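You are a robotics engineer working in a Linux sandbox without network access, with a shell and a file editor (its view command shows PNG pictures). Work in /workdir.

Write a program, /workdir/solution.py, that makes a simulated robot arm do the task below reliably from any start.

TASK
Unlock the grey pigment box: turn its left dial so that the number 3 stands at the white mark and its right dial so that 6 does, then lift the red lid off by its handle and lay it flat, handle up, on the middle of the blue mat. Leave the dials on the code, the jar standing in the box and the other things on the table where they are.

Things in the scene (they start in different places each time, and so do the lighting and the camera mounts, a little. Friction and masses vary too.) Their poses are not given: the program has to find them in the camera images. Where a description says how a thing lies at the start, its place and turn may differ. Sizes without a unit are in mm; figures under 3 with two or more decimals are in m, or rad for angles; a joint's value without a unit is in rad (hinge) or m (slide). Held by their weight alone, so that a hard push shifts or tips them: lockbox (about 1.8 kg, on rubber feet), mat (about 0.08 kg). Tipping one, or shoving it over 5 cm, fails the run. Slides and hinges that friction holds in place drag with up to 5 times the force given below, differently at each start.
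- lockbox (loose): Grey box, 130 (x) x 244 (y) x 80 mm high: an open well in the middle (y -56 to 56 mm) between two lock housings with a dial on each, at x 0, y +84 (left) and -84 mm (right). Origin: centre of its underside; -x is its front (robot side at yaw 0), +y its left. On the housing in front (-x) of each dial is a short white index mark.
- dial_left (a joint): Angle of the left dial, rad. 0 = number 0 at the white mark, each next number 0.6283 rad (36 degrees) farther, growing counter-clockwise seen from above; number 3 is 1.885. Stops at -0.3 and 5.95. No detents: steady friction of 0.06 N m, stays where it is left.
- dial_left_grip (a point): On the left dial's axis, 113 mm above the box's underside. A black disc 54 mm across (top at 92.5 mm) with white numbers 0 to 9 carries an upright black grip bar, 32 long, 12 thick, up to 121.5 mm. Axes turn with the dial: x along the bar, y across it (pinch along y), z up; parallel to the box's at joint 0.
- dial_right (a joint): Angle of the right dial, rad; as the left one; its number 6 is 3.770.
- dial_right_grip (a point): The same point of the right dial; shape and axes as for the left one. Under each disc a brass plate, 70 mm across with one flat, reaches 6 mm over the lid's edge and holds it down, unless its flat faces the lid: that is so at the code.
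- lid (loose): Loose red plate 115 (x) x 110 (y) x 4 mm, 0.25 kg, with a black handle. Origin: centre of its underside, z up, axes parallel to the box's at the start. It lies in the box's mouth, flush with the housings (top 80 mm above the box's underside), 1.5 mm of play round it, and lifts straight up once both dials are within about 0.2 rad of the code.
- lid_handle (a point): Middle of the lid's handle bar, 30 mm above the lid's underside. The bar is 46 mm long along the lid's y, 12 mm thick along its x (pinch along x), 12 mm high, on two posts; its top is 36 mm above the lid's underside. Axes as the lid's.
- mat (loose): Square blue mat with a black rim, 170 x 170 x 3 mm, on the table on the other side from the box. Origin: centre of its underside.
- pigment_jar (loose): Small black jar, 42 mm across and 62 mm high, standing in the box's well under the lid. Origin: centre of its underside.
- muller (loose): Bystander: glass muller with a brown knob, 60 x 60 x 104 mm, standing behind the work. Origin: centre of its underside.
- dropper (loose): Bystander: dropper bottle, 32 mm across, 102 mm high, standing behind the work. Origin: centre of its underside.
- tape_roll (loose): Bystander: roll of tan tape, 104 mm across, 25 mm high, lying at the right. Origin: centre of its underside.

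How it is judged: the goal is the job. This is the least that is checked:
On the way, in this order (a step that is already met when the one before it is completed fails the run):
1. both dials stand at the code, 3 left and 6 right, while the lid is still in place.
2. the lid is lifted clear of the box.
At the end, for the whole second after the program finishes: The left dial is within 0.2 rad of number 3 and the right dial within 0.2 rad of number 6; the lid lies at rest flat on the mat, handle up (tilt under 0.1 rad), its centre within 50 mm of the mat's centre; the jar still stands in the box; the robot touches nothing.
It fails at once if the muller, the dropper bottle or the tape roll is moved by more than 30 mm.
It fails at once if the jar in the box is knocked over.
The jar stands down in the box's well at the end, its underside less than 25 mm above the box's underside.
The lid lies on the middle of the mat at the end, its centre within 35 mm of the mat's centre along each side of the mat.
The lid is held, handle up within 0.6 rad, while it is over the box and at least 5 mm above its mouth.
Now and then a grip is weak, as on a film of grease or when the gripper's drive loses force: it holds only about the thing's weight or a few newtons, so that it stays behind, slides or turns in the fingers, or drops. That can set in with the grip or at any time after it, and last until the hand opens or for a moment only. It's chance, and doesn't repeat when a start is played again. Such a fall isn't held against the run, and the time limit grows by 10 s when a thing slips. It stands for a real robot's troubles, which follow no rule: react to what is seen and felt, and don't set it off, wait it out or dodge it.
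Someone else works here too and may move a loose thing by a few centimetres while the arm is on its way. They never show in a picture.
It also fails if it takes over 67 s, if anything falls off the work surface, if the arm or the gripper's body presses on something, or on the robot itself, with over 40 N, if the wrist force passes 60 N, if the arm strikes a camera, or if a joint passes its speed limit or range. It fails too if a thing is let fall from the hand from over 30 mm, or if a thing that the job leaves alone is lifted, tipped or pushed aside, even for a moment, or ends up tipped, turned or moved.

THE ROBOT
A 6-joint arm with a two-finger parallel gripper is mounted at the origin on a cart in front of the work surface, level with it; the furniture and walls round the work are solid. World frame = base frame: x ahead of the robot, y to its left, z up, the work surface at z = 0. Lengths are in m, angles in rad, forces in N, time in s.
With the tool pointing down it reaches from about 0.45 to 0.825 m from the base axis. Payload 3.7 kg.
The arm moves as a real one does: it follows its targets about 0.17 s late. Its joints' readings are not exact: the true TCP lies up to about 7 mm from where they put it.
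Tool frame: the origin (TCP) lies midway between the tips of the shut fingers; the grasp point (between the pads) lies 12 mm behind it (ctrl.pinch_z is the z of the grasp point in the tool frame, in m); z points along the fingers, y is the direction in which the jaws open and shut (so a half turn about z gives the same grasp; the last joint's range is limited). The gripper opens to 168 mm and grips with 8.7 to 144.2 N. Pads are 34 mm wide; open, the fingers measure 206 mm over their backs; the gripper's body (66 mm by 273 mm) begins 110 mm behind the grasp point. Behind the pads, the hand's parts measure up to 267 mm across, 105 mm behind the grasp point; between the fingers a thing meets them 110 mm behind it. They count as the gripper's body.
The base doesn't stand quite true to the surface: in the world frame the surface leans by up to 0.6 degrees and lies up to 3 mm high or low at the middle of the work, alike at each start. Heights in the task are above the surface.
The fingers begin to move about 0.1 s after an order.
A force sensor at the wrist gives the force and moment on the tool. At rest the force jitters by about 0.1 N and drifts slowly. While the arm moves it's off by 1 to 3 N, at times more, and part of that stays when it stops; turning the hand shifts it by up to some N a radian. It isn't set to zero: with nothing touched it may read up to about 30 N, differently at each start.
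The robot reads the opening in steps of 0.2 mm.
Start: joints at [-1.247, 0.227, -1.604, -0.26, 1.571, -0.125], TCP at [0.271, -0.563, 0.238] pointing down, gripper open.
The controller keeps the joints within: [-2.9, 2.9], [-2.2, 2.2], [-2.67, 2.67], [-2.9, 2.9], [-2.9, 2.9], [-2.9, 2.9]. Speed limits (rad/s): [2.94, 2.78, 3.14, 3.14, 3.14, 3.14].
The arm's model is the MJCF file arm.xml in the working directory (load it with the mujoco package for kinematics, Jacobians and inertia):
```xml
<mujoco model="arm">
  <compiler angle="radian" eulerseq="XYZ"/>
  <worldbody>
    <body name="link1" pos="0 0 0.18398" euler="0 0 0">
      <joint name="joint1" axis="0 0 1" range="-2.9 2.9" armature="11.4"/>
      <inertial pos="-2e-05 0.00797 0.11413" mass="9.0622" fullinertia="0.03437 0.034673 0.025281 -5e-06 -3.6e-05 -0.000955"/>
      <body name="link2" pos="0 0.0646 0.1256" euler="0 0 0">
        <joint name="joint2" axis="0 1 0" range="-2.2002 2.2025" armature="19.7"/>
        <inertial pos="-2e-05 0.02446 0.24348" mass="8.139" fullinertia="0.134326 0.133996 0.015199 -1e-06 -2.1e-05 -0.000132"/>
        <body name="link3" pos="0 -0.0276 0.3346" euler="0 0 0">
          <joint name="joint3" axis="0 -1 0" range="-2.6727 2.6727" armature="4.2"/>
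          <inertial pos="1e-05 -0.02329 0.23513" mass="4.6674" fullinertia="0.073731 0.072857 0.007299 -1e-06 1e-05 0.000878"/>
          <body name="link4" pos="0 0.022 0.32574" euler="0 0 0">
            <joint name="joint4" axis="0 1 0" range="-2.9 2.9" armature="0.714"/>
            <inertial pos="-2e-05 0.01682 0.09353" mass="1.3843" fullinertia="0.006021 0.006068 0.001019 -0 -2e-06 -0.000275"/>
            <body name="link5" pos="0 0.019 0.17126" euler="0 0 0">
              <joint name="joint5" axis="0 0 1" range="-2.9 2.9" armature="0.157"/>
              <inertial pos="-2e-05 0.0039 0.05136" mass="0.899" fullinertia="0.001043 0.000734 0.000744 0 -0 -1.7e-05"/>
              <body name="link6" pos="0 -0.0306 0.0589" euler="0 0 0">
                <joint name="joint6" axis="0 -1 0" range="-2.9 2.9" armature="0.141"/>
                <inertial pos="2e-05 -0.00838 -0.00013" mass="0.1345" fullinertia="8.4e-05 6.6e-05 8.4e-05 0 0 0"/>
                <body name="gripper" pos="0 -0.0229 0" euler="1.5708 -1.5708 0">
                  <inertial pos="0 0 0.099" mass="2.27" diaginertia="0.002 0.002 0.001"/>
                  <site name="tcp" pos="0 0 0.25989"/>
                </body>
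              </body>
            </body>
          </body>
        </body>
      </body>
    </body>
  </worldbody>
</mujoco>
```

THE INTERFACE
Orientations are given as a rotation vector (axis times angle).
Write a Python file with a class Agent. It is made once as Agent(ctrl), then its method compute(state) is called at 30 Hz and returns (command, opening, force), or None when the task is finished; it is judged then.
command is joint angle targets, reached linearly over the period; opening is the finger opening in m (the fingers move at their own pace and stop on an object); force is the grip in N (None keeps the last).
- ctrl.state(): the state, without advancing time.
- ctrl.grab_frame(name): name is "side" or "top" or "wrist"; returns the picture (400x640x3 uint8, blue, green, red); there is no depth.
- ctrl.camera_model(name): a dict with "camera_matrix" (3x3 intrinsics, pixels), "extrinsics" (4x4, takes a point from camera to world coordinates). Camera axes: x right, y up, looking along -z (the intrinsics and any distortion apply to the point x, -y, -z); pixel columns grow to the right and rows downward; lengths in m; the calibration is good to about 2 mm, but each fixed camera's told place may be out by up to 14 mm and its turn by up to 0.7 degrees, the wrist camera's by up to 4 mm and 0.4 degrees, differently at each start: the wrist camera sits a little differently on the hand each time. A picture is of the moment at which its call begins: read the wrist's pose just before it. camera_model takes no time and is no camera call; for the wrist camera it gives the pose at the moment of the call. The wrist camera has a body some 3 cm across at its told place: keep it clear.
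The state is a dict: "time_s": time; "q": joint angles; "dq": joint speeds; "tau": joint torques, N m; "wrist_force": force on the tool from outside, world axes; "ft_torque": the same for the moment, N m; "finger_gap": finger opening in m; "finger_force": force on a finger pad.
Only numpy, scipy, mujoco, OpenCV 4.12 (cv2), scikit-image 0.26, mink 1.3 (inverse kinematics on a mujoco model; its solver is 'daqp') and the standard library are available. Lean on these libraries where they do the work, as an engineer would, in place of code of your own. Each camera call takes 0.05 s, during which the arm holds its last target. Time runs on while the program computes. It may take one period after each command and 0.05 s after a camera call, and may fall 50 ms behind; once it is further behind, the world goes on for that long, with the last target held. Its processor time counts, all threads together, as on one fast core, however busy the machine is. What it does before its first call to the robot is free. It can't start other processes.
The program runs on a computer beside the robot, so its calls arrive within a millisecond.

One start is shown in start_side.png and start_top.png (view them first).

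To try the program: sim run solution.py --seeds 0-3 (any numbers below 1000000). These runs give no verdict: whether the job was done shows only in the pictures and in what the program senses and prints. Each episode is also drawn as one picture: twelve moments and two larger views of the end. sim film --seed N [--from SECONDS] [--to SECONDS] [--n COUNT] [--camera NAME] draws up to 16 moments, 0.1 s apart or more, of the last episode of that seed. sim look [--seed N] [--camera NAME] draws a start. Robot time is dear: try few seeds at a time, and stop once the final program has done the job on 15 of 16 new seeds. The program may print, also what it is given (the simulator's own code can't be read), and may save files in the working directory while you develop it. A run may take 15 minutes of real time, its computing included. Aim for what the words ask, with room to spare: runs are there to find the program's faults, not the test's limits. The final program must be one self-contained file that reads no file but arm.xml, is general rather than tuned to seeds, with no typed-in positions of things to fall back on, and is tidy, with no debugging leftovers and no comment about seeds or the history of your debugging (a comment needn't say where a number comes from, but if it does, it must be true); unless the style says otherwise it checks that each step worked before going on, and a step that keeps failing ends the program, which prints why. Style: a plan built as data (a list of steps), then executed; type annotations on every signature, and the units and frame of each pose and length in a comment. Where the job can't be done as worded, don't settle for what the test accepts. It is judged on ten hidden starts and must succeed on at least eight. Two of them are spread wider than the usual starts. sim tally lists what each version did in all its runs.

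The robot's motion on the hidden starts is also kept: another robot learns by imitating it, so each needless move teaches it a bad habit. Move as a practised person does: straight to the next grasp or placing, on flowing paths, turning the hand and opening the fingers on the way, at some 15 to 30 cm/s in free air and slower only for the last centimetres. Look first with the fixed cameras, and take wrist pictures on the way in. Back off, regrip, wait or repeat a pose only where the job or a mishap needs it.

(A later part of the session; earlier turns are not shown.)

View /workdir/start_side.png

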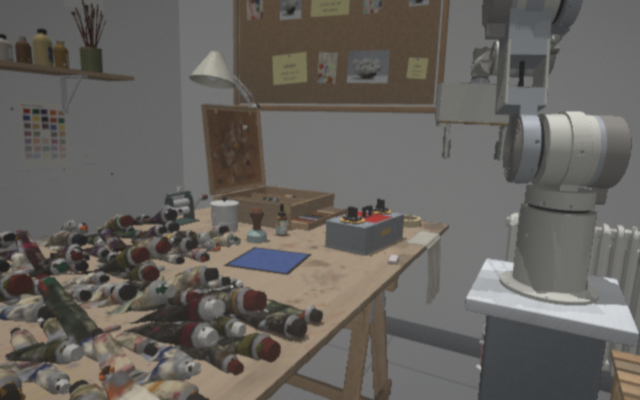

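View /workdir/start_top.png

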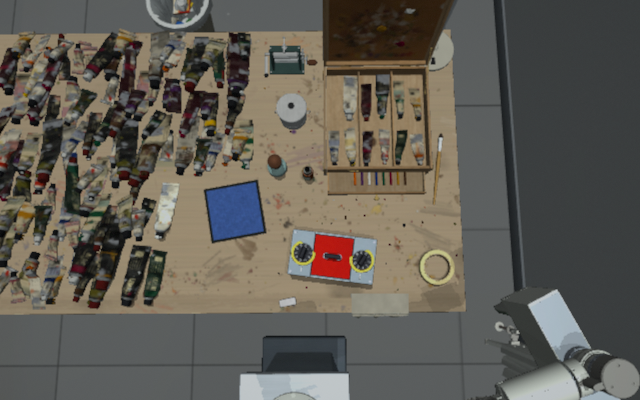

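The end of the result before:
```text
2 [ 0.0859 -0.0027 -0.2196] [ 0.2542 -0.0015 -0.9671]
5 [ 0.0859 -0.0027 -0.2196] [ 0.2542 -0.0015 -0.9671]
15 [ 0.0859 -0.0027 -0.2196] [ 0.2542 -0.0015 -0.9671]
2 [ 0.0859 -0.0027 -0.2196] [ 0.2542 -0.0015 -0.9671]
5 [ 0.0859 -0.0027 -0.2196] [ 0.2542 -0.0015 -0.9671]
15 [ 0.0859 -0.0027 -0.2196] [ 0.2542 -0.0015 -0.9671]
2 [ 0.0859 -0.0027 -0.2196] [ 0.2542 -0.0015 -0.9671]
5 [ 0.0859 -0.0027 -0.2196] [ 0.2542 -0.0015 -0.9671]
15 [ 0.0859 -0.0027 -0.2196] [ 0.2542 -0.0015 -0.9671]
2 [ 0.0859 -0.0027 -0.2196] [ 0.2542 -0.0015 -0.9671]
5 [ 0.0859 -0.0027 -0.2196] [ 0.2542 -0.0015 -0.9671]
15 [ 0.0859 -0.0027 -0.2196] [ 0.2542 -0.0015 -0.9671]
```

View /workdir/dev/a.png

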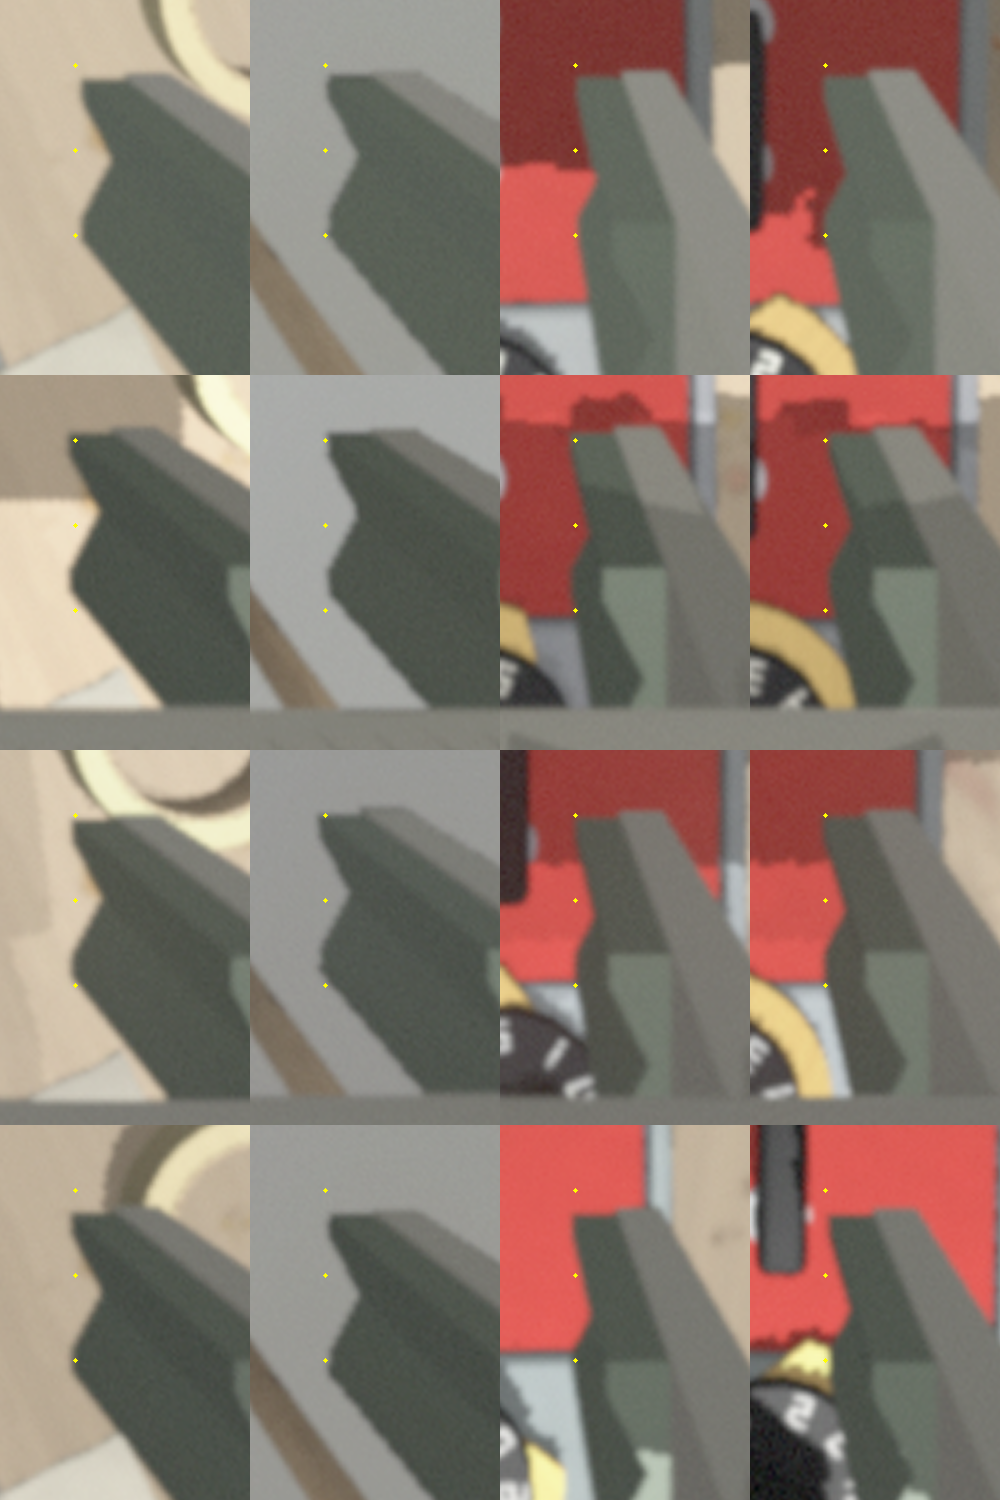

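```bash
cd /workdir; cat > dev/part1.py <<'E'
"""Set both dials of the pigment box to the code, then lay its lid on the mat.

Units are m, rad, N and s. "World" is the robot's base frame. A Pose is a 4x4 matrix that takes points
from a thing's own frame to the world, unless a comment names other frames.
"""
from __future__ import annotations

from dataclasses import dataclass, field
from typing import Any, Callable, Generator, Optional

import cv2
import mink
import mujoco
import numpy as np
from scipy.optimize import least_squares
from scipy.spatial.transform import Rotation

cv2.setNumThreads(1)

Array = np.ndarray
Pose = np.ndarray
Command = tuple[Array, float, float]  # joint targets (rad), finger opening (m), grip (N)
Action = Generator[Command, None, Any]  # yields one command per control period

# The box: m, box frame (origin at the centre of its underside).
BOX_HALF = (0.065, 0.122)
BOX_TOP = 0.080
BRASS_RADIUS, BRASS_FLAT, BRASS_TOP = 0.035, 0.025, 0.084  # BRASS_FLAT: from the axis to the flat
DISC_RADIUS, DISC_TOP = 0.027, 0.0925
BAR_RADIUS, BAR_TOP = 0.017, 0.1215
DIAL_GRIP_Z = 0.113
BAR_THICKNESS = 0.012  # of the dials' bars and of the lid's handle
# The lid: m, lid frame (origin at the centre of its underside).
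LID_HALF = (0.0575, 0.055)
LID_THICKNESS = 0.004
HANDLE_Z, HANDLE_TOP, HANDLE_HALF = 0.030, 0.036, 0.023
# The mat: m, mat frame.
MAT_BLUE_HALF, MAT_THICKNESS = 0.080, 0.003
# The hand: m, tool frame.
FINGER_HALF_WIDTH, FINGER_THICKNESS, FINGER_LENGTH = 0.017, 0.019, 0.092
# Outline of a wide-open pad as the wrist camera sees it: x, y outward from the pad's face, z.
PAD_OUTLINE = np.array([[16, 9, 0], [16, 0, 0], [14, 0, 0], [0, 5.8, 0], [-13, 0, 0], [-16, 0, 0],
                        [-16, 0, -25]]) / 1000


@dataclass(frozen=True)
class Dial:
    name: str
    index: int  # place in Box.angles
    y: float  # m, its axis in the box frame
    code: float  # rad, joint angle at which the wanted number stands at the mark


LEFT = Dial("left", 0, 0.084, 3 * np.pi / 5)
RIGHT = Dial("right", 1, -0.084, 6 * np.pi / 5)
DIALS = (LEFT, RIGHT)
DIAL_MID_TRAVEL = (-0.3 + 5.95) / 2  # rad, halfway between the stops


# ---------------------------------------------------------------- geometry

def wrap(angle: Any, period: float = 2 * np.pi) -> Any:
    """The equivalent angle (rad) nearest to zero."""
    return (angle + period / 2) % period - period / 2


def to_pose(place: Array) -> Pose:
    """Pose of a place: x, y, z (m), yaw about z, then tilt as a rotation vector in x and y (rad)."""
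    pose = np.eye(4)
    pose[:3, :3] = cv2.Rodrigues(np.array([place[4], place[5], 0.0]))[0] \
        @ cv2.Rodrigues(np.array([0.0, 0.0, place[3]]))[0]
    pose[:3, 3] = place[:3]
    return pose


def apply(pose: Pose, points: Any) -> Array:
    """Points (m, last axis xyz) taken through a pose."""
    return np.asarray(points) @ pose[:3, :3].T + pose[:3, 3]


def cuboid(xs: Any, ys: Any, zs: Any) -> Array:
    """Corners (m) of an axis-parallel block, in the frame of its bounds."""
    return np.array([[x, y, z] for x in xs for y in ys for z in zs])


def trace(corners: Array, spacing: float) -> tuple[Array, Array]:
    """Points (m) along a polyline, clear of its corners, and the unit tangents there."""
    points, tangents = [], []
    for start, end in zip(corners[:-1], corners[1:]):
        length = np.linalg.norm(end - start)
        share = np.linspace(0, 1, int(length / spacing) + 1)[1:-1, None]
        points.append(start + share * (end - start))
        tangents.append(np.tile((end - start) / length, (len(share), 1)))
    return np.vstack(points), np.vstack(tangents)


def lid_outline(z: float) -> tuple[Array, Array]:
    """The lid's edge, counter-clockwise from above, at height z (m) in the lid or box frame."""
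    x, y = LID_HALF
    return trace(np.array([[x, y, z], [-x, y, z], [-x, -y, z], [x, -y, z], [x, y, z]]), 0.005)


# ---------------------------------------------------------------- vision

class View:
    """One picture, its camera, and the pixels that the robot or its load hide."""

    def __init__(self, image: Array, matrix: Array, pose: Pose) -> None:
        self.matrix = matrix  # intrinsics, pixels
        self.pose = pose  # camera to world
        self.hidden = np.zeros(image.shape[:2], np.uint8)
        blue, green, red = cv2.split(image.astype(np.float32))
        self.brightness = (blue + green + red) / 3
        # Colour differences place an edge without bias; as ratios they are the same in light and shadow.
        self.strength = {"red": red - green, "brass": green - blue, "blue": blue - red}
        self.mask = {"red": red - green > 0.55 * red + 6,
                     "brass": green - blue > 0.30 * red + 6,
                     "blue": blue - red > 0.38 * blue + 6}

    def project(self, points: Array) -> Array:
        """Pixels (column, row) of world points (m)."""
        local = (points - self.pose[:3, 3]) @ self.pose[:3, :3] * [1, -1, -1]
        return local[..., :2] / np.maximum(local[..., 2:], 1e-3) * np.diag(self.matrix)[:2] + self.matrix[:2, 2]

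    def unproject(self, pixels: Array, z: float) -> Array:
        """World points (m) at height z that the pixels show."""
        flat = (pixels - self.matrix[:2, 2]) / np.diag(self.matrix)[:2]
        rays = np.c_[flat[:, 0], -flat[:, 1], -np.ones(len(flat))] @ self.pose[:3, :3].T
        return self.pose[:3, 3] + rays * (z - self.pose[2, 3]) / rays[:, 2:]

    def hide(self, corners: Array) -> None:
        """Mark the convex body with these world corners (m) as being in the way."""
        cv2.fillConvexPoly(self.hidden, cv2.convexHull(self.project(corners).round().astype(np.int32)), 1)

    def sample(self, layer: Array, pixels: Array, outside: float = 0.0) -> Array:
        """Interpolated values of an image layer at a 2-D array of pixels."""
        return cv2.remap(layer.astype(np.float32, copy=False), pixels.astype(np.float32), None,
                         cv2.INTER_LINEAR, borderValue=outside)

    def evidence(self, colour: str, points: Array) -> Array:
        """For a 2-D array of world points (m): 1 where the colour shows, -1 where not, 0 where hidden."""
        pixels = self.project(points)
        return (2 * self.sample(self.mask[colour], pixels) - 1) * (1 - self.sample(self.hidden, pixels, 1.0))

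    def find_edges(self, colour: Optional[str], points: Array, tangents: Array,
                   reach: float) -> tuple[Array, Array, Array]:
        """Look for a patch's edge within reach (pixels) of world points (m) on its expected outline.

        The outline runs counter-clockwise in the picture; colour None stands for a dark patch.
        Returns the pixels of the edge, the outward normals and which points found an edge.
        """
        step, margin = 0.5, 3  # pixels, samples
        pixels = self.project(points)
        along = self.project(points + 1e-3 * tangents) - pixels
        normals = along[:, ::-1] * [-1, 1] / (np.linalg.norm(along, axis=1, keepdims=True) + 1e-9)
        offsets = np.arange(-reach - margin * step, reach + (margin + 0.5) * step, step)
        lines = pixels[:, None] + offsets[:, None] * normals[:, None]
        profile = self.sample(self.strength[colour] if colour else -self.brightness, lines)
        drop = -np.gradient(cv2.blur(profile, (3, 1)), axis=1)
        usable = self.sample(self.hidden, lines, 1.0) < 0.01
        allowed = usable[:, :-2 * margin] & usable[:, 2 * margin:]
        if colour:
            inside = self.sample(self.mask[colour], lines) > 0.5
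            allowed &= inside[:, :-2 * margin] & ~inside[:, 2 * margin:]
        rows = np.arange(len(points))
        best = np.argmax(drop[:, margin:-margin] * allowed, axis=1)
        before, peak, after = (drop[rows, best + margin + shift] for shift in (-1, 0, 1))
        found = allowed[rows, best] & (peak > 1.5) & (peak >= np.maximum(before, after))
        fine = step * (after - before) / (2 * np.maximum(2 * peak - before - after, 1e-6))
        return pixels + (offsets[best + margin] + fine * found)[:, None] * normals, normals, found


Outline = tuple[Optional[str], Array, Array]  # colour, world points (m), tangents


def fit_outlines(view: View, model: Callable[[Array], list[Outline]], start: Array, expected: Array,
                 spread: Array, reaches: tuple[float, ...]) -> tuple[Array, Array, int]:
    """Fit a model's parameters to the edges in a view, with a prior of expected +- spread.

    Returns the parameters, their standard errors and the number of edge points that agree.
    """
    noise = 0.5  # pixels
    scaled = (start - expected) / spread
    for reach in reaches:
        edges = [view.find_edges(*outline, reach) for outline in model(expected + scaled * spread)]
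        pixels, normals, found = (np.concatenate(part) for part in zip(*edges))

        def residuals(trial: Array) -> Array:
            points = np.vstack([outline[1] for outline in model(expected + trial * spread)])
            misses = np.sum((view.project(points) - pixels) * normals, axis=1)
            return np.r_[misses[found] / noise, trial]

        result = least_squares(residuals, scaled, loss="soft_l1", f_scale=reach / 4, max_nfev=5)
        scaled = result.x
    errors = spread * np.sqrt(np.diag(np.linalg.pinv(result.jac.T @ result.jac + 1e-3 * np.eye(len(start)))))
    return expected + scaled * spread, errors, int(np.sum(np.abs(result.fun[:-len(start)]) < 2.0))


def calibrate_wrist(image: Array, matrix: Array, told: Pose, gap: float) -> Pose:
    """The wrist camera's pose in the tool frame, corrected by where it sees the wide-open pads (gap in m)."""
    view = View(image, matrix, told)
    right = PAD_OUTLINE + [0, gap / 2, 0]
    sides = trace(right, 0.0012), trace((right * [1, -1, 1])[::-1], 0.0012)
    points, tangents = (np.vstack(part) for part in zip(*sides))

    def model(shift: Array) -> list[Outline]:
        return [(None, apply(to_pose(np.r_[shift, 0, 0]), points), tangents)]

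    shift, _, agreeing = fit_outlines(view, model, np.zeros(4), np.zeros(4),
                                      np.array([0.003, 0.003, 0.003, 0.005]), (9, 4, 2))
    if agreeing < len(points) / 2:
        return told
    return np.linalg.inv(to_pose(np.r_[shift, 0, 0])) @ told


Shape = dict[str, Callable[[Array, Array], Array]]  # colour -> is (x, y) (m, own frame) of that colour?
LID_SHAPE: Shape = {"red": lambda x, y: (abs(x) < LID_HALF[0]) & (abs(y) < LID_HALF[1])}
BOX_SHAPE: Shape = {**LID_SHAPE, "brass": lambda x, y: abs(np.hypot(x, abs(y) - LEFT.y) - 0.031) < 0.005}
MAT_SHAPE: Shape = {"blue": lambda x, y: (abs(x) < MAT_BLUE_HALF) & (abs(y) < MAT_BLUE_HALF)}


def match_shape(view: View, shape: Shape, near: Array, z: float, reach: float, turn: float) -> tuple[Array, float]:
    """Search the level plane at world height z (m) for a shape, within reach (m) and turn (rad) of a place.

    Returns the best place and the share of the shape's main colour that shows there.
    """
    cell, half = 0.003, 41  # m, cells
    steps = int(reach / cell)
    axis = np.arange(-half - steps, half + steps + 1, dtype=np.float32) * cell
    x, y = np.meshgrid(axis, axis, indexing="ij")
    plane = np.dstack([near[0] + x, near[1] + y, np.full_like(x, z)])
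    evidence = np.dstack([view.evidence(colour, plane) for colour in shape])
    weights = np.where(evidence > 0, 3 * evidence, evidence)
    x, y = x[steps:-steps, steps:-steps], y[steps:-steps, steps:-steps]
    candidates = []
    for yaw in near[3] + np.linspace(-turn, turn, 2 * int(np.ceil(turn / 0.1)) + 1):
        cos, sin = np.cos(yaw), np.sin(yaw)
        template = np.dstack([inside(cos * x + sin * y, cos * y - sin * x) for inside in shape.values()])
        _, score, _, (j, i) = cv2.minMaxLoc(cv2.matchTemplate(weights, template.astype(np.float32), cv2.TM_CCORR))
        candidates.append((score, i, j, yaw, template[..., 0]))
    _, i, j, yaw, main = max(candidates, key=lambda candidate: candidate[0])
    shown = np.mean(evidence[i:i + len(main), j:j + len(main), 0][main] > 0)
    return np.array([near[0] + (i - steps) * cell, near[1] + (j - steps) * cell, near[2], yaw, 0, 0]), shown


def largest_patch(view: View, colour: str, z: float) -> Optional[Array]:
    """World x, y (m) of the largest patch of a colour within the arm's range, taken to lie at height z."""
    _, _, stats, centres = cv2.connectedComponentsWithStats(view.mask[colour].astype(np.uint8))
    spots = view.unproject(centres[1:], z)[:, :2]
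    areas = stats[1:, cv2.CC_STAT_AREA] * (np.linalg.norm(spots, axis=1) < 0.95)
    return spots[np.argmax(areas)] if np.any(areas > 150) else None


@dataclass
class Box:
    place: Array  # world, see to_pose
    angles: Array  # rad, the left and the right dial's joints


def flat_bearing(dial: Dial, angle: float) -> float:
    """Direction (rad, box frame) that the brass plate's flat faces at a joint angle; at the code, the lid's."""
    return angle - dial.code - np.sign(dial.y) * np.pi / 2


def behind_knob(view: View, box_pose: Pose, dial: Dial, points: Array) -> Array:
    """Which world points (m) on a brass plate the dial's own disc and bar hide from the camera."""
    to_box = np.linalg.inv(box_pose)
    local, eye = apply(to_box, points) - [0, dial.y, 0], apply(to_box, view.pose[:3, 3]) - [0, dial.y, 0]
    hidden = np.zeros(len(points), bool)
    for radius, z in ((DISC_RADIUS, BRASS_TOP), (DISC_RADIUS, DISC_TOP), (BAR_RADIUS, BAR_TOP - 0.01),
                      (BAR_RADIUS, BAR_TOP)):
        crossing = local + (eye - local) * (z - BRASS_TOP) / (eye[2] - BRASS_TOP)
        hidden |= np.hypot(crossing[:, 0], crossing[:, 1]) < radius + 0.001
    return hidden


def read_dial(view: View, box_pose: Pose, dial: Dial) -> Optional[float]:
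    """A dial's joint angle (rad) from the gap that the flat leaves in its brass ring; None if unclear."""
    bearings = np.radians(np.arange(0, 360, 2.0))
    angles = DIAL_MID_TRAVEL + np.radians(np.arange(-180, 180, 1.0))
    facing = np.cos(bearings - flat_bearing(dial, angles)[:, None])
    score, seen = np.zeros(len(angles)), 0.0
    for radius in (0.030, 0.0315, 0.033):
        ring = apply(box_pose, np.c_[radius * np.cos(bearings), dial.y + radius * np.sin(bearings),
                                     np.full_like(bearings, BRASS_TOP)])
        evidence = view.evidence("brass", ring[None])[0] * ~behind_knob(view, box_pose, dial, ring)
        score += np.clip((BRASS_FLAT - radius * facing) / 0.0015, -1, 1) @ evidence
        seen += np.abs(evidence).sum()
    best = np.argmax(score)
    rival = score[np.abs(wrap(angles - angles[best])) > 0.12].max()
    return float(angles[best]) if score[best] > 0.6 * seen and score[best] - rival > 8 else None


def locate_box(view: View, near: Array, reach: float, turn: float, z_spread: float) -> Optional[Array]:
    """The closed box's place (world), within reach (m) and turn (rad) of a guess; None if it is unclear."""
    start, shown = match_shape(view, BOX_SHAPE, near, near[2] + BOX_TOP, reach, turn)
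    if shown < 0.2:
        return None
    lid_points, lid_tangents = lid_outline(BOX_TOP)
    clear = np.abs(lid_points[:, 0]) > 0.028  # the brass plates cover the rest
    outlines = [("red", lid_points[clear], lid_tangents[clear])]
    bearings = np.radians(np.arange(0, 360, 7.5))
    outward = np.c_[np.cos(bearings), np.sin(bearings), 0 * bearings]
    for dial in DIALS:
        outlines.append(("brass", BRASS_RADIUS * outward + [0, dial.y, BRASS_TOP], np.cross([0, 0, 1], outward)))

    def model(place: Array) -> list[Outline]:
        pose = to_pose(place)
        return [(colour, apply(pose, points), tangents @ pose[:3, :3].T) for colour, points, tangents in outlines]

    place, errors, agreeing = fit_outlines(view, model, start, start,
                                           np.array([0.02, 0.02, z_spread, 0.1, 0.005, 0.005]), (8, 3, 2))
    if DEBUG: print('  fit',shown,agreeing,errors*1000)
    return place if agreeing >= 30 and errors[3] < 0.01 else None
E
cat > dev/t1.py <<'E'
DEBUG=True
import sys,time,pickle,glob;sys.path.insert(0,'dev')
import part1;part1.DEBUG=True
from part1 import *
np.set_printoptions(precision=2,suppress=True,linewidth=200)
m=mujoco.MjModel.from_xml_path('arm.xml');d=mujoco.MjData(m)
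def fk(q):
    d.qpos[:]=q;mujoco.mj_kinematics(m,d);T=np.eye(4);T[:3,:3]=d.site_xmat[0].reshape(3,3);T[:3,3]=d.site_xpos[0];return T
def wv(f,C):
    n,st,cm,im=f;T=fk(st['q']);v=View(im,cm['camera_matrix'],T@C);g=st['finger_gap']/2
    for s in(-1,1): v.hide(apply(T,cuboid((-.019,.019),(s*(g-.002),s*(g+.021)),(.001,-.092))))
    v.hide(apply(T,cuboid((-.1,.019),(-.2,.2),(-.092,))));return v
if __name__=='__main__':
  for f in sorted(glob.glob('dev/p2_*')):
    fr,log=pickle.load(open(f,'rb'))
    n,st,cm,im=fr[2];told=np.linalg.inv(fk(st['q']))@cm['extrinsics'];t=time.process_time()
    C=calibrate_wrist(im,cm['camera_matrix'],told,st['finger_gap']);print('CAL',(C-told)[:3,3]*1000,time.process_time()-t)
    n,st,cm,im=fr[0];t=time.process_time();v=View(im,cm['camera_matrix'],cm['extrinsics'])
    p=locate_box(v,np.r_[largest_patch(v,'red',.08),0,0,0,0],.015,1.5,.002)
    print('TOP',p*1000,[read_dial(v,to_pose(p),D) for D in DIALS],match_shape(v,MAT_SHAPE,np.r_[largest_patch(v,'blue',.003),0,0,0,0],.003,.015,.8),time.process_time()-t)
    for i in range(4,16):
        t=time.process_time();v=wv(fr[i],C);r=locate_box(v,p,.07,.3,.005)
        if r is not None: p=r;print(i,p*1000,np.array([read_dial(v,to_pose(p),D) for D in DIALS],float)*100,round(time.process_time()-t,3))
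E
OMP_NUM_THREADS=1 python dev/t1.py
```

```text
CAL [0.71 0.75 1.54] 0.027646893999999977
  fit 0.9099099099099099 133 [0.51 0.47 2.74 2.87 5.08 4.97]
TOP [ 545.91 -127.5     3.73   42.99   -0.43   -0.13] [None, None] (array([0.57, 0.17, 0.  , 0.  , 0.  , 0.  ]), np.float64(0.9676041295834816)) 0.10258502300000005
  fit 0.8220157255182273 81 [0.53 0.62 0.57 2.04 3.19 6.5 ]
5 [ 543.33 -117.14   -0.95   26.58    0.89   12.07] [233.63 280.75] 0.052
  fit 0.8868327402135231 102 [0.44 0.61 0.49 1.5  4.86 5.87]
6 [ 542.97 -115.29   -1.97   26.26   20.02    3.15] [   nan 277.26] 0.055
  fit 0.8284697508896797 82 [0.43 0.69 0.75 1.84 5.92 5.04]
7 [ 542.36 -114.94   -2.34   26.73   26.8     0.88] [nan nan] 0.055
  fit 0.6370106761565836 82 [0.49 0.51 0.67 1.83 5.57 5.46]
8 [ 542.39 -117.41    0.54   27.6     5.34    1.28] [nan nan] 0.057
  fit 0.5387900355871886 59 [ 1.44  0.68  0.89  1.98  5.98 16.66]
9 [ 541.03 -117.3     0.55   27.19    6.22   20.03] [   nan 273.77] 0.057
  fit 0.8740213523131672 97 [0.41 0.37 0.43 1.83 5.3  4.68]
10 [ 542.16 -115.6    -1.89   24.46   22.19    0.58] [nan nan] 0.058
  fit 0.7608232789212207 85 [ 0.95  0.7   0.96  2.25  8.81 10.6 ]
11 [ 542.58 -116.88   -0.62   24.64   10.32   -6.67] [nan nan] 0.059
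  fit 0.5778251599147122 57 [ 1.48  0.29  0.5   2.15  4.44 17.16]
12 [ 539.83 -118.09   -0.41   26.62   -0.96   17.75] [   nan 280.75] 0.059
  fit 0.7544483985765125 82 [0.42 0.52 0.59 2.03 7.21 4.51]
13 [ 540.34 -120.09   -1.95   29.17  -22.28   -0.1 ] [nan nan] 0.058
  fit 0.7708779443254818 88 [0.58 0.43 0.37 1.7  6.19 7.34]
14 [ 541.37 -120.15   -2.23   27.04  -25.44   -8.15] [224.9   nan] 0.057
  fit 0.5629893238434164 64 [ 0.37  0.83  0.53  2.29 10.36  4.73]
15 [ 541.31 -118.51   -2.03   24.28   -7.17   -0.21] [nan nan] 0.056
CAL [-2.18 -0.9  -1.55] 0.022045862000000138
  fit 0.8811387900355871 135 [0.57 0.62 2.97 3.26 5.05 5.07]
TOP [ 553.96 -237.02   -7.88 -114.85    0.43    0.52] [None, None] (array([ 0.62,  0.19,  0.  , -0.2 ,  0.  ,  0.  ]), np.float64(0.9620386643233744)) 0.10857861600000018
  fit 0.36318407960199006 38 [1.35 1.45 1.57 6.28 5.99 6.29]
4 [ 554.91 -237.91   -3.36 -121.86   -1.98    3.38] [   nan 223.16] 0.058
  fit 0.8614072494669509 100 [0.39 0.5  0.5  1.66 3.18 4.56]
5 [ 553.13 -237.55   -2.49 -119.78    1.96    4.76] [308.68 221.41] 0.06
  fit 0.8614072494669509 111 [0.35 0.57 0.48 1.54 5.19 4.52]
6 [ 552.77 -236.92   -2.54 -119.56    6.74    0.87] [nan nan] 0.056
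  fit 0.759772565742715 102 [ 1.    0.54  0.62  1.9   5.74 12.51]
7 [ 552.8  -236.67   -1.61 -121.34   12.95   -6.47] [nan nan] 0.054
  fit 0.6254442075337597 102 [0.45 0.35 0.47 1.84 4.09 5.26]
8 [ 552.1  -237.56   -0.16 -119.12    1.72    1.03] [nan nan] 0.057
  fit 0.5287846481876333 72 [ 1.5   0.64  0.58  2.53  7.43 17.69]
9 [ 551.4  -237.27   -0.18 -122.43    5.1    12.2 ] [nan nan] 0.057
  fit 0.8690391459074733 108 [0.56 0.48 0.51 2.06 6.62 6.83]
10 [ 552.5  -235.51   -2.03 -122.09   23.81   -2.53] [nan nan] 0.057
  fit 0.7330960854092526 101 [0.64 0.66 0.69 2.47 9.14 7.45]
11 [ 552.2  -236.44   -1.58 -121.58   12.9    -2.92] [nan nan] 0.055
  fit 0.5963041933191187 75 [ 1.1   0.21  0.31  1.94  4.08 13.27]
12 [ 549.97 -237.97    0.4  -119.48   -1.14   18.66] [nan nan] 0.055
  fit 0.7896233120113717 91 [0.85 0.46 0.71 2.44 6.47 9.6 ]
13 [ 551.26 -239.64   -0.64 -116.69  -24.23   -8.59] [nan nan] 0.057
  fit 0.7917555081734187 100 [0.57 0.44 0.37 1.79 6.3  7.31]
14 [ 551.01 -240.89   -2.04 -116.28  -37.78   -5.26] [301.7   nan] 0.056
  fit 0.6083866382373845 76 [0.39 0.65 0.46 2.17 7.93 4.79]
15 [ 551.17 -239.06   -1.63 -121.29  -16.24    0.17] [301.7   nan] 0.057
CAL [ 0.13  0.62 -3.06] 0.019964149999999847
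  fit 0.9009265858873842 136 [0.47 0.76 2.75 3.02 4.89 4.96]
TOP [ 504.17  180.51  -11.39 -206.2    -0.17    0.15] [None, None] (array([ 0.52, -0.23,  0.  , -0.6 ,  0.  ,  0.  ]), np.float64(0.9486096444913763)) 0.10395412999999998
  fit 0.5828002842928216 59 [ 0.98  0.94  1.14  2.67  4.62 11.51]
6 [ 508.43  172.5    -1.71 -208.55    0.98   23.61] [   nan 259.81] 0.059
  fit 0.8365316275764036 87 [0.39 0.69 0.7  1.83 5.65 4.8 ]
7 [ 509.46  173.27   -3.22 -208.8    10.63    0.84] [nan nan] 0.061
  fit 0.6801705756929638 100 [0.39 0.4  0.52 1.64 4.48 4.62]
8 [ 509.08  171.86   -2.03 -209.09    1.83   -0.04] [nan nan] 0.056
  fit 0.6190476190476191 81 [0.4  0.41 0.5  1.66 4.46 4.64]
9 [ 509.24  171.88   -1.85 -210.71    2.22    0.25] [nan nan] 0.056
  fit 0.8955223880597015 101 [0.58 0.51 0.49 1.49 6.92 7.26]
10 [ 509.46  172.9    -3.08 -209.2    13.52   -3.52] [nan nan] 0.059
  fit 0.7810945273631841 95 [0.76 0.49 0.56 1.84 6.42 9.21]
11 [ 510.03  171.9    -2.12 -208.65    2.79  -11.98] [nan nan] 0.059
  fit 0.6453447050461976 86 [0.49 0.32 0.33 2.1  5.83 5.73]
12 [ 508.68  170.76   -1.11 -207.92   -9.71    1.52] [nan nan] 0.057
  fit 0.8396025550035486 100 [ 0.87  0.38  0.61  2.25  6.13 10.25]
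13 [ 509.31  169.66   -1.25 -206.01  -22.71  -10.77] [nan nan] 0.058
  fit 0.8351101634683724 97 [ 1.09  0.47  0.66  1.65  6.54 13.83]
14 [ 509.24  169.62   -1.86 -206.47  -21.13  -10.94] [nan nan] 0.058
  fit 0.63875088715401 79 [0.48 0.48 0.4  1.86 6.22 6.46]
15 [ 508.48  171.06   -2.46 -208.06   -3.36    2.  ] [259.81    nan] 0.054
CAL [ 3.69 -0.98 -0.55] 0.020029711000000283
  fit 0.9130434782608695 132 [0.55 0.85 3.19 3.1  6.5  4.98]
TOP [ 546.31  132.44   10.79 -206.13    1.74   -0.23] [None, None] (array([ 0.54, -0.21,  0.  , -0.6 ,  0.  ,  0.  ]), np.float64(0.9778247096092925)) 0.10020865399999979
  fit 0.5543710021321961 65 [0.72 0.99 1.05 2.36 5.63 8.56]
6 [ 533.04  127.5    -2.36 -215.32    7.04    7.79] [nan nan] 0.053
  fit 0.7758007117437722 82 [0.41 0.57 0.66 1.77 4.8  4.81]
7 [ 533.28  126.42   -1.94 -213.69    4.81   -0.61] [252.83    nan] 0.052
  fit 0.6220640569395017 102 [0.79 0.54 0.63 2.07 5.94 8.94]
8 [ 532.58  124.64   -0.68 -215.     -5.29    4.04] [252.83    nan] 0.054
  fit 0.5124555160142349 72 [ 0.88  0.43  0.51  1.91  4.03 10.45]
9 [ 530.79  125.69   -1.11 -216.51    0.21   27.38] [nan nan] 0.054
  fit 0.8818505338078292 105 [0.39 0.49 0.43 1.76 6.84 4.43]
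10 [ 533.    126.97   -3.04 -216.46   14.47   -1.43] [nan nan] 0.055
  fit 0.7281138790035587 82 [0.52 0.51 0.46 1.81 7.28 5.95]
11 [ 533.42  127.07   -2.46 -220.4    10.27   -2.98] [   nan 265.05] 0.053
  fit 0.5766215253029223 66 [0.82 0.36 0.34 2.05 5.29 9.25]
12 [ 530.02  125.96   -0.44 -218.05   -6.06   34.22] [268.54    nan] 0.052
  fit 0.8182466143977192 89 [0.38 0.54 0.36 2.56 8.5  3.89]
13 [ 532.19  124.54   -0.96 -214.72   -5.37    1.08] [nan nan] 0.054
  fit 0.8130774697938877 73 [0.83 0.62 0.69 2.33 9.23 9.39]
14 [ 532.27  124.29   -0.46 -221.38   -5.95   -7.05] [247.59    nan] 0.039
  fit 0.6963649322879544 70 [0.35 0.69 0.39 2.25 8.67 4.71]
15 [ 531.95  123.92   -2.38 -215.64  -17.6     0.16] [nan nan] 0.037
```

```bash
cd /workdir; cat > dev/t2.py <<'E'
import sys;sys.path.insert(0,'dev')
from t1 import *
part1.DEBUG=False
b=np.radians(np.arange(0,360,5.));ow=np.c_[np.cos(b),np.sin(b),0*b]
lp,lt=lid_outline(.08);c=abs(lp[:,0])>.028;lp,lt=lp[c],lt[c]
def outl(g):
    o=[('red',lp+np.cross(lt,[0,0,1])*g[0]+[0,0,g[5]*0],lt)]
    for D in DIALS:o.append(('brass',(.035+g[1])*ow+[0,D.y,.084+g[2]],np.cross([0,0,1],ow)))
    return o
data=[];tiles=[]
for k,f in enumerate(sorted(glob.glob('dev/p2_*'))):
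    fr,log=pickle.load(open(f,'rb'))
    n,st,cm,im=fr[2];told=np.linalg.inv(fk(st['q']))@cm['extrinsics'];C=calibrate_wrist(im,cm['camera_matrix'],told,st['finger_gap'])
    n,st,cm,im=fr[0];v=View(im,cm['camera_matrix'],cm['extrinsics']);p=locate_box(v,np.r_[largest_patch(v,'red',.08),0,0,0,0],.015,1.5,.002)
    row=[]
    for i in range(6,16):
        v=wv(fr[i],C);p=locate_box(v,p,.07,.3,.005);P=to_pose(p)
        e=[v.find_edges(c,apply(P,a),t@P[:3,:3].T,2) for c,a,t in outl(np.zeros(6))]
        data.append((v,p,[np.concatenate(x) for x in zip(*e)],k,i))
        if i in(6,10,13):
            X,Y=np.meshgrid(np.arange(70,-70,-.4)/1000,np.arange(130,-130,-.4)/1000,indexing='ij')
            W=apply(P,np.dstack([X,Y,0*X+.084]));px=v.project(W).astype('f4');o=cv2.remap(fr[i][3],px,None,cv2.INTER_CUBIC)
            ev=v.evidence('brass',W);o[cv2.Canny(((ev>0)*255).astype('u1'),50,100)>0]=(255,0,0);o[cv2.Canny(((abs(ev)<1e-6)*255).astype('u1'),50,100)>0]=(0,155,0)
            for y in(46,214):cv2.circle(o,(int(y*2.5),175),87,(255,255,255),1)
            row.append(o)
    tiles.append(np.hstack(row))
cv2.imwrite('dev/a.png',np.vstack(tiles))
def res(x):
    g=x[:6];r=[g[3:]*1e2*0+g[3:]*1e-3];o=outl(g);pts=np.vstack([a[1] for a in o])
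    for j,(v,p,(px,nr,fo),k,i) in enumerate(data):
        pl=x[6+6*j:12+6*j];u=v.project(apply(to_pose(pl),pts));c=v.matrix[:2,2];dn=(u-c)/345
        u=c+(u-c)*(1+g[3]+g[4]*np.sum(dn**2,1,keepdims=True))
        r.append(np.sum((u-px)*nr,1)[fo]/.3);r.append(pl[4:]/.01)
    return np.concatenate(r)
x0=np.r_[np.zeros(6),np.concatenate([d_[1] for d_ in data])]
s=least_squares(res,x0,loss='soft_l1',x_scale='jac',max_nfev=25)
print(s.x[:6]*1000,np.median(abs(s.fun))*.3);print(s.x[6:].reshape(-1,6)*1000)
E
OMP_NUM_THREADS=1 python dev/t2.py
```

View /workdir/dev/a.png

```text
[ 0.1   0.35  1.79 16.14 11.98 -0.  ] 0.11821762252936724
[[ 540.65 -115.92   -9.86   29.49   -0.01   11.57]
 [ 539.91 -116.19   -9.35   29.48    2.98   11.11]
 [ 539.91 -117.2    -8.19   29.41   -4.13    8.02]
 [ 539.9  -117.55   -6.98   31.16   -6.48   13.41]
 [ 540.4  -118.03   -8.03   28.04   -2.32    8.02]
 [ 540.3  -118.23   -7.58   28.14   -3.79    4.15]
 [ 539.01 -118.29   -7.72   27.88   -2.85    8.85]
 [ 538.59 -118.01   -8.     25.75    1.96    4.31]
 [ 539.8  -117.14   -7.94   25.4     2.78   -0.1 ]
 [ 540.64 -116.5    -7.98   26.57   -1.17    7.39]
 [ 550.59 -236.55  -10.16 -116.55   -2.16   10.81]
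 [ 550.52 -236.49   -9.64 -118.95    2.61    3.87]
 [ 549.99 -237.05   -8.78 -118.96   -2.49    6.66]
 [ 550.24 -237.02   -7.86 -119.14   -1.96    7.65]
 [ 551.16 -237.93   -7.72 -120.71   -0.78   -0.18]
 [ 550.58 -237.89   -7.73 -119.85   -1.88    1.59]
 [ 549.34 -238.07   -7.26 -118.56   -4.88    7.23]
 [ 549.02 -237.81   -7.64 -119.39   -3.04    0.96]
 [ 549.79 -237.85   -7.79 -118.32  -12.1     1.92]
 [ 550.33 -237.53   -7.73 -119.1   -13.77   13.44]
 [ 506.67  173.98  -11.18 -202.83   -3.89   24.99]
 [ 507.07  172.86  -10.74 -205.3    -6.45   11.52]
 [ 506.82  172.28  -10.17 -206.94   -5.85    9.48]
 [ 507.07  172.14   -8.98 -206.72   -6.75   10.48]
 [ 507.41  170.86   -9.04 -207.48   -8.79    6.72]
 [ 507.39  170.89   -8.84 -207.24   -8.66    4.11]
 [ 506.41  171.19   -8.57 -207.56   -3.85    9.83]
 [ 506.94  171.54   -8.45 -209.47   -2.23    0.93]
 [ 507.58  172.29   -8.37 -209.52   -0.05    3.42]
 [ 508.62  173.33   -8.56 -206.43    8.02    4.27]
 [ 529.6   127.53  -10.27 -204.29   -3.72   27.72]
 [ 531.55  126.42  -10.11 -210.4    -9.74    1.81]
 [ 530.86  125.11   -9.21 -213.39  -11.51    4.79]
 [ 531.    125.45   -8.56 -213.27  -11.53    6.32]
 [ 531.27  124.75   -8.73 -213.91   -8.41    4.85]
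 [ 531.51  125.51   -8.52 -218.5    -6.88    3.32]
 [ 530.49  125.72   -7.8  -218.48   -9.89    9.05]
 [ 529.97  125.32   -7.77 -216.33   -0.18    9.37]
 [ 530.25  125.6    -7.46 -222.45   -1.29    7.43]
 [ 531.19  126.38   -8.2  -214.01   -2.08   14.42]]
```

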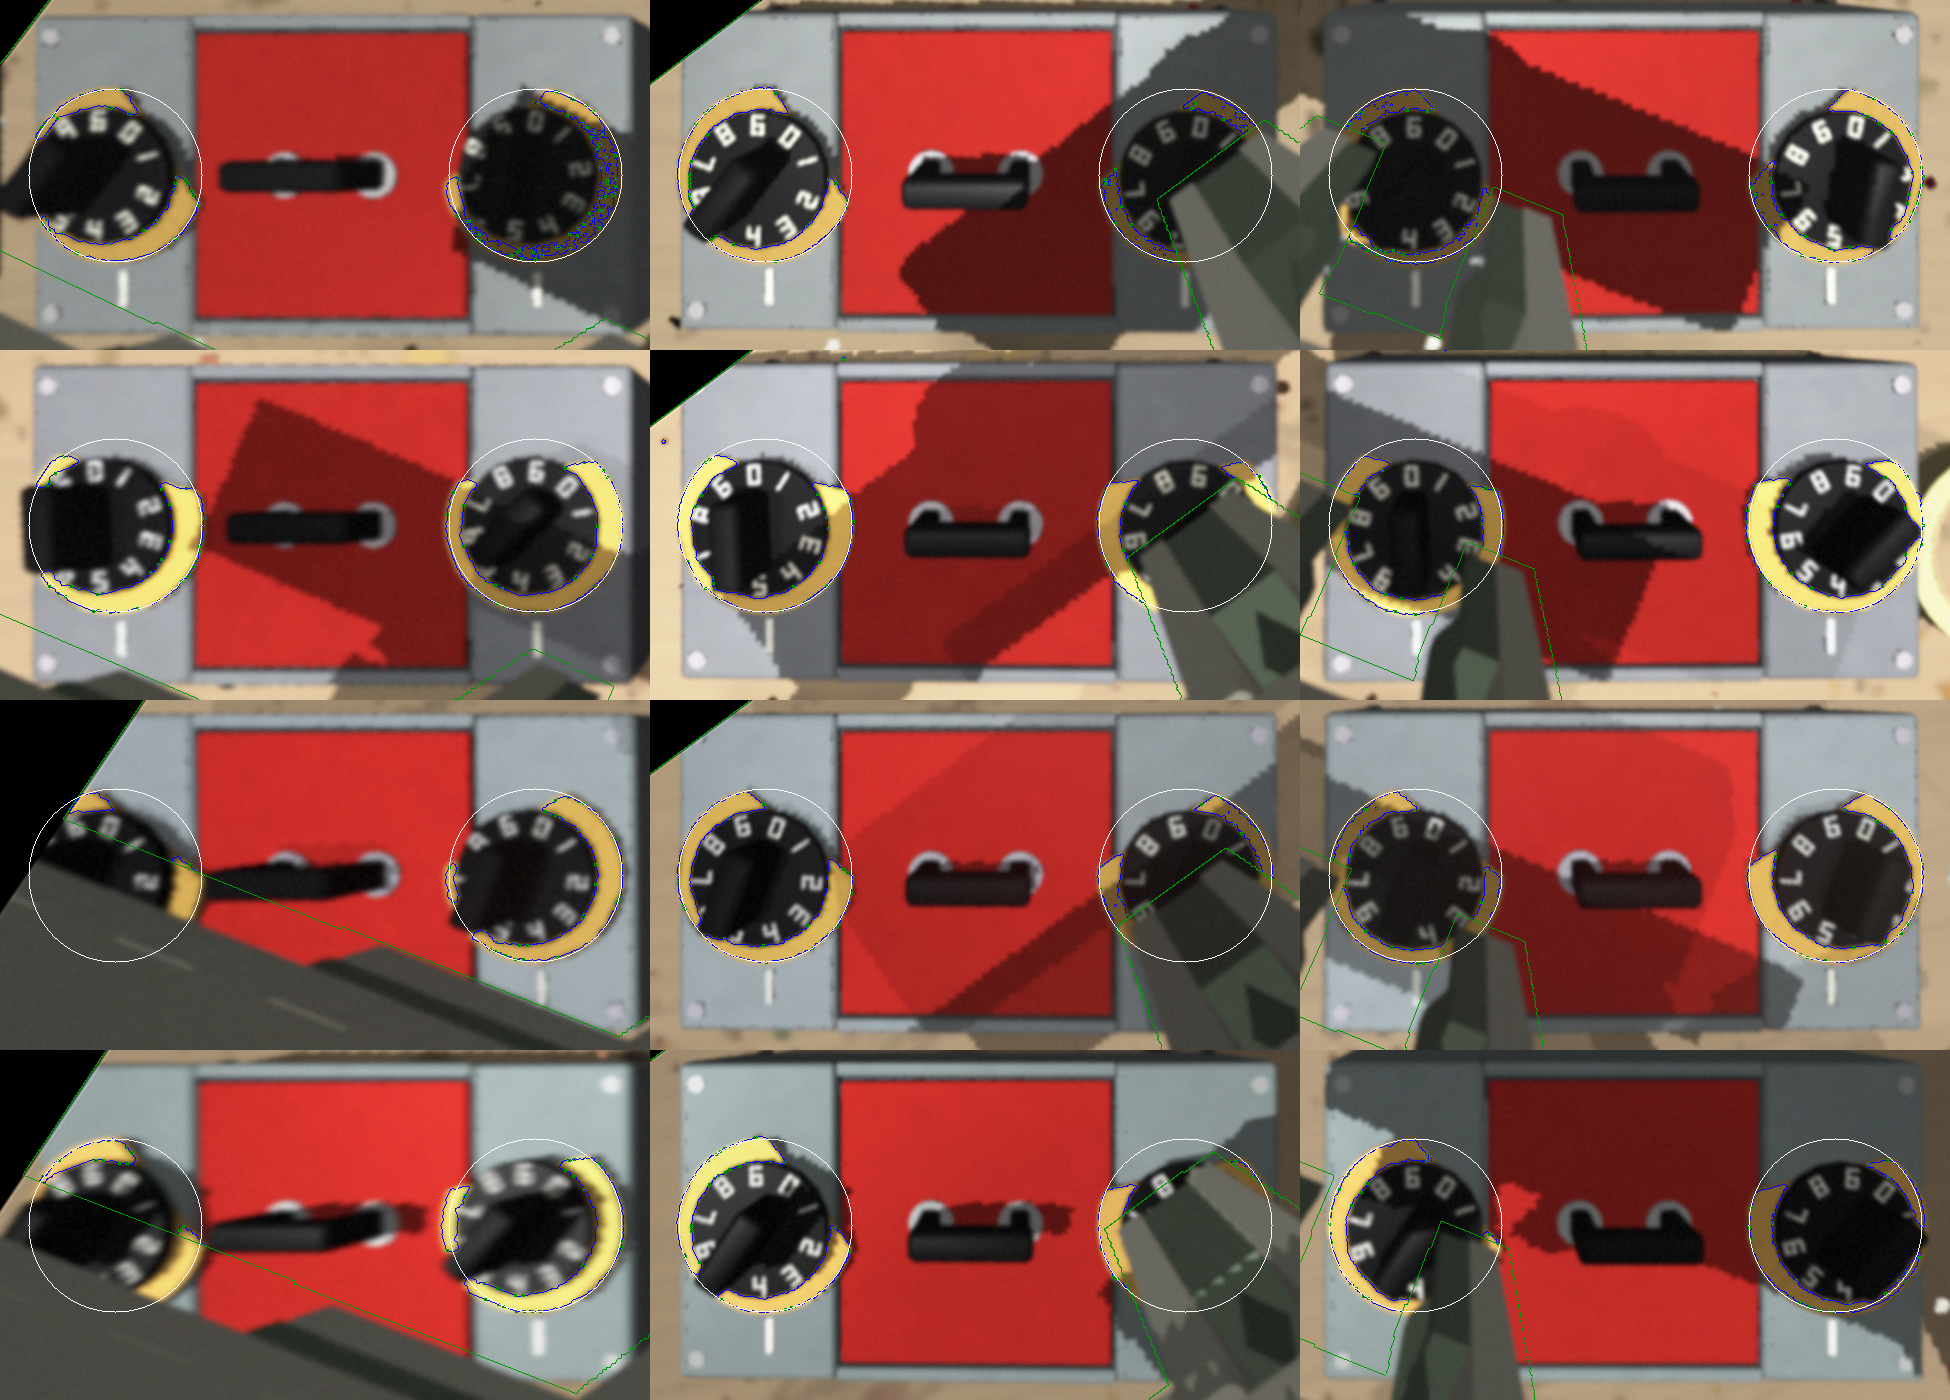

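```bash
cd /workdir; sed -i 's/0.035, 0.025, 0.084/0.035, 0.023, 0.086/; s/green - blue > 0.30 \* red + 6/green - blue > 0.27 * red + 3/' dev/part1.py
sed -i 's/u=c+(u-c)\*(1+g\[3\]+g\[4\]/u=c+(u-c)*(1+g[4]/; s/\.084/.086/g' dev/t2.py
cat >> dev/t2.py <<'E'
import inspect
src=inspect.getsource(part1.read_dial).replace("    return float(angles[best]) if","    return angles[best],score[best],seen,score[best]-rival\n    return 0 if")
exec(src,part1.__dict__)
for fl in (.020,.021,.022,.023,.024,.025,.026):
    part1.BRASS_FLAT=fl
    r=np.array([[part1.read_dial(v,to_pose(p),D) for D in DIALS] for v,p,_,k,i in data])
    print(fl,r[...,1].sum()/r[...,2].sum(),r[...,0].reshape(4,10,2).std(1).ravel())
part1.BRASS_FLAT=.023
for v,p,_,k,i in data:print(k,i,np.array([part1.read_dial(v,to_pose(p),D) for D in DIALS]).ravel())
E
OMP_NUM_THREADS=1 python dev/t2.py
```

```text
[ 0.1   0.32 -0.11 -0.    8.91 -0.  ] 0.12475806602549575
[[ 541.99 -116.11   -4.03   28.72    5.21   12.18]
 [ 541.39 -116.67   -3.44   28.36    2.67   10.08]
 [ 540.94 -117.12   -2.95   28.87   -1.72   11.87]
 [ 540.86 -117.46   -2.43   30.35   -4.35   15.78]
 [ 541.08 -117.32   -3.62   27.75   -1.72   10.71]
 [ 541.09 -117.64   -3.2    27.89   -3.29    7.06]
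 [ 540.12 -117.99   -3.02   26.73   -1.18    9.35]
 [ 539.65 -118.24   -3.16   25.73    3.72    5.44]
 [ 540.37 -117.77   -3.38   24.52    5.54    2.61]
 [ 540.69 -117.52   -3.47   26.58    0.41    7.47]
 [ 551.93 -236.98   -4.53 -117.35    1.02   10.23]
 [ 551.8  -236.8    -4.18 -119.56    5.18    4.53]
 [ 551.27 -237.29   -3.4  -119.49   -0.28    7.25]
 [ 551.21 -237.17   -3.13 -119.47    0.81    9.84]
 [ 551.92 -237.34   -3.36 -120.65   -0.84    2.68]
 [ 551.44 -237.47   -3.33 -120.15   -1.59    4.36]
 [ 550.44 -238.13   -2.68 -118.63   -4.77    8.32]
 [ 549.81 -238.41   -3.11 -119.27   -2.94    3.8 ]
 [ 550.18 -238.7    -3.4  -118.29  -10.32    4.36]
 [ 550.39 -238.59   -3.3  -118.67  -13.02   10.7 ]
 [ 507.87  173.34   -4.61 -203.32    0.56   26.4 ]
 [ 508.29  172.45   -5.1  -205.97   -3.56   12.75]
 [ 508.02  171.9    -4.69 -207.67   -3.24   10.48]
 [ 508.1   171.88   -4.26 -207.17   -3.95   11.23]
 [ 508.34  171.28   -4.52 -207.25   -9.48    8.27]
 [ 508.36  171.23   -4.26 -207.51   -7.56    6.02]
 [ 507.52  171.02   -3.89 -207.42   -4.18   10.9 ]
 [ 507.78  170.81   -3.91 -209.     -3.33    2.37]
 [ 507.95  171.39   -3.93 -209.52    1.58    5.28]
 [ 508.56  172.25   -4.07 -206.37    8.42    2.02]
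 [ 530.44  126.22   -2.91 -203.39   -2.69   33.82]
 [ 532.73  126.04   -4.47 -211.09   -6.72    3.54]
 [ 532.15  124.72   -3.75 -213.92   -9.59    5.1 ]
 [ 532.17  125.15   -3.87 -214.02   -9.45    5.83]
 [ 532.07  125.27   -4.34 -214.01   -8.49    7.58]
 [ 532.5   125.74   -3.89 -217.92   -8.02    5.31]
 [ 530.89  125.83   -3.36 -218.79   -8.03   17.31]
 [ 530.67  124.29   -3.16 -215.01   -6.14   12.92]
 [ 530.64  124.51   -2.86 -222.23   -2.29    9.36]
 [ 531.    125.67   -3.48 -214.62    3.1    14.27]]
0.02 0.9371801783375854 [0.06 0.04 0.03 0.02 0.06 0.02 0.1  0.03]
0.021 0.9620645792379885 [0.03 0.02 0.02 0.01 0.04 0.01 0.07 0.01]
0.022 0.9739541018968813 [0.01 0.01 0.01 0.01 0.02 0.01 0.05 0.01]
0.023 0.9656675427477496 [0.02 0.03 0.02 0.01 0.02 0.03 0.03 0.02]
0.024 0.9380215679685853 [0.04 0.05 0.04 0.01 0.04 0.04 0.02 0.05]
0.025 0.8985960693624551 [0.07 0.05 0.05 0.03 0.04 0.03 0.04 0.07]
0.026 0.8521950379745992 [0.09 0.06 0.06 0.05 0.05 0.08 0.07 0.1 ]
0 6 [  2.48 365.59 375.34  27.57   2.88 426.3  429.88  13.94]
0 7 [  2.48 373.8  381.43  28.64   2.96 401.68 431.06   9.08]
0 8 [  2.48 377.73 385.76  26.75   2.93 424.64 449.15   8.61]
0 9 [  2.49 295.73 303.81  25.36   2.88 339.02 343.79  13.15]
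0 10 [  2.48 383.46 393.81  27.81   2.95 314.53 332.19  21.69]
0 11 [  2.48 384.88 395.12  27.76   2.95 302.05 317.99  22.68]
0 12 [  2.49 325.88 333.49  16.27   2.91 247.09 251.12  13.95]
0 13 [  2.49 285.19 295.03  17.38   2.95 382.17 392.6   26.79]
0 14 [  2.42 196.92 201.56  13.22   2.95 458.09 471.25  23.38]
0 15 [  2.44  29.86  31.19   2.94   2.95 515.71 535.8   17.85]
1 6 [  3.19 369.83 380.75  22.92   2.35 482.62 498.31  21.77]
1 7 [  3.19 374.05 388.3   23.49   2.37 492.42 505.05  23.38]
1 8 [  3.19 381.1  391.5   26.76   2.35 490.09 504.74  21.67]
1 9 [  3.19 294.42 305.35  26.63   2.37 357.75 371.94  24.15]
1 10 [  3.19 388.26 399.98  25.5    2.35 285.74 303.02  21.77]
1 11 [  3.19 391.91 402.35  25.8    2.37 322.02 333.49  19.1 ]
1 12 [  3.19 286.67 297.78  24.76   2.37 322.3  334.84  25.1 ]
1 13 [  3.19 308.98 321.71  24.99   2.35 381.54 391.16  26.09]
1 14 [  3.16 250.93 255.39  14.55   2.37 447.31 458.87  25.43]
1 15 [  3.12 113.06 117.17  11.47   2.35 519.14 536.52  19.76]
2 6 [  2.77 149.34 158.33  15.67   2.67 391.39 395.52  13.69]
2 7 [  2.77 371.64 379.97  25.5    2.76 326.45 353.04  12.42]
2 8 [  2.79 382.75 392.45  27.36   2.76 493.86 514.56  17.28]
2 9 [  2.79 348.09 357.47  27.48   2.76 414.12 434.62  16.4 ]
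2 10 [  2.77 390.61 403.11  23.5    2.76 295.89 317.    19.08]
2 11 [  2.77 395.12 407.75  24.49   2.76 364.04 383.07  18.33]
2 12 [  2.77 309.73 324.46  21.79   2.76 390.85 404.54  24.27]
2 13 [  2.77 368.81 388.23  19.08   2.76 382.54 392.93  25.5 ]
2 14 [  2.72 294.59 298.97  14.2    2.76 456.06 469.73  23.69]
2 15 [  2.74 120.12 125.21  14.27   2.76 514.85 535.55  16.37]
3 6 [  2.46 180.25 203.83   5.1    2.41 382.85 396.09  17.31]
3 7 [  2.53 363.97 378.36  22.76   2.42 373.8  387.33  21.45]
3 8 [  2.55 380.75 392.19  24.53   2.42 399.31 412.11  21.39]
3 9 [  2.55 299.41 309.49  26.24   2.42 306.82 319.58  23.91]
3 10 [  2.53 389.21 398.64  25.89   2.46 197.75 209.49  16.59]
3 11 [  2.55 392.18 401.56  27.26   2.49 238.42 242.77  14.24]
3 12 [  2.55 257.29 261.17  13.28   2.44 330.86 347.33  19.82]
3 13 [  2.56 330.66 346.38  18.51   2.42 374.45 388.44  21.74]
3 14 [  2.53 177.16 181.81  15.34   2.42 403.13 422.46  18.28]
3 15 [  2.56 138.21 143.07  17.01   2.42 513.08 536.79  14.74]
```

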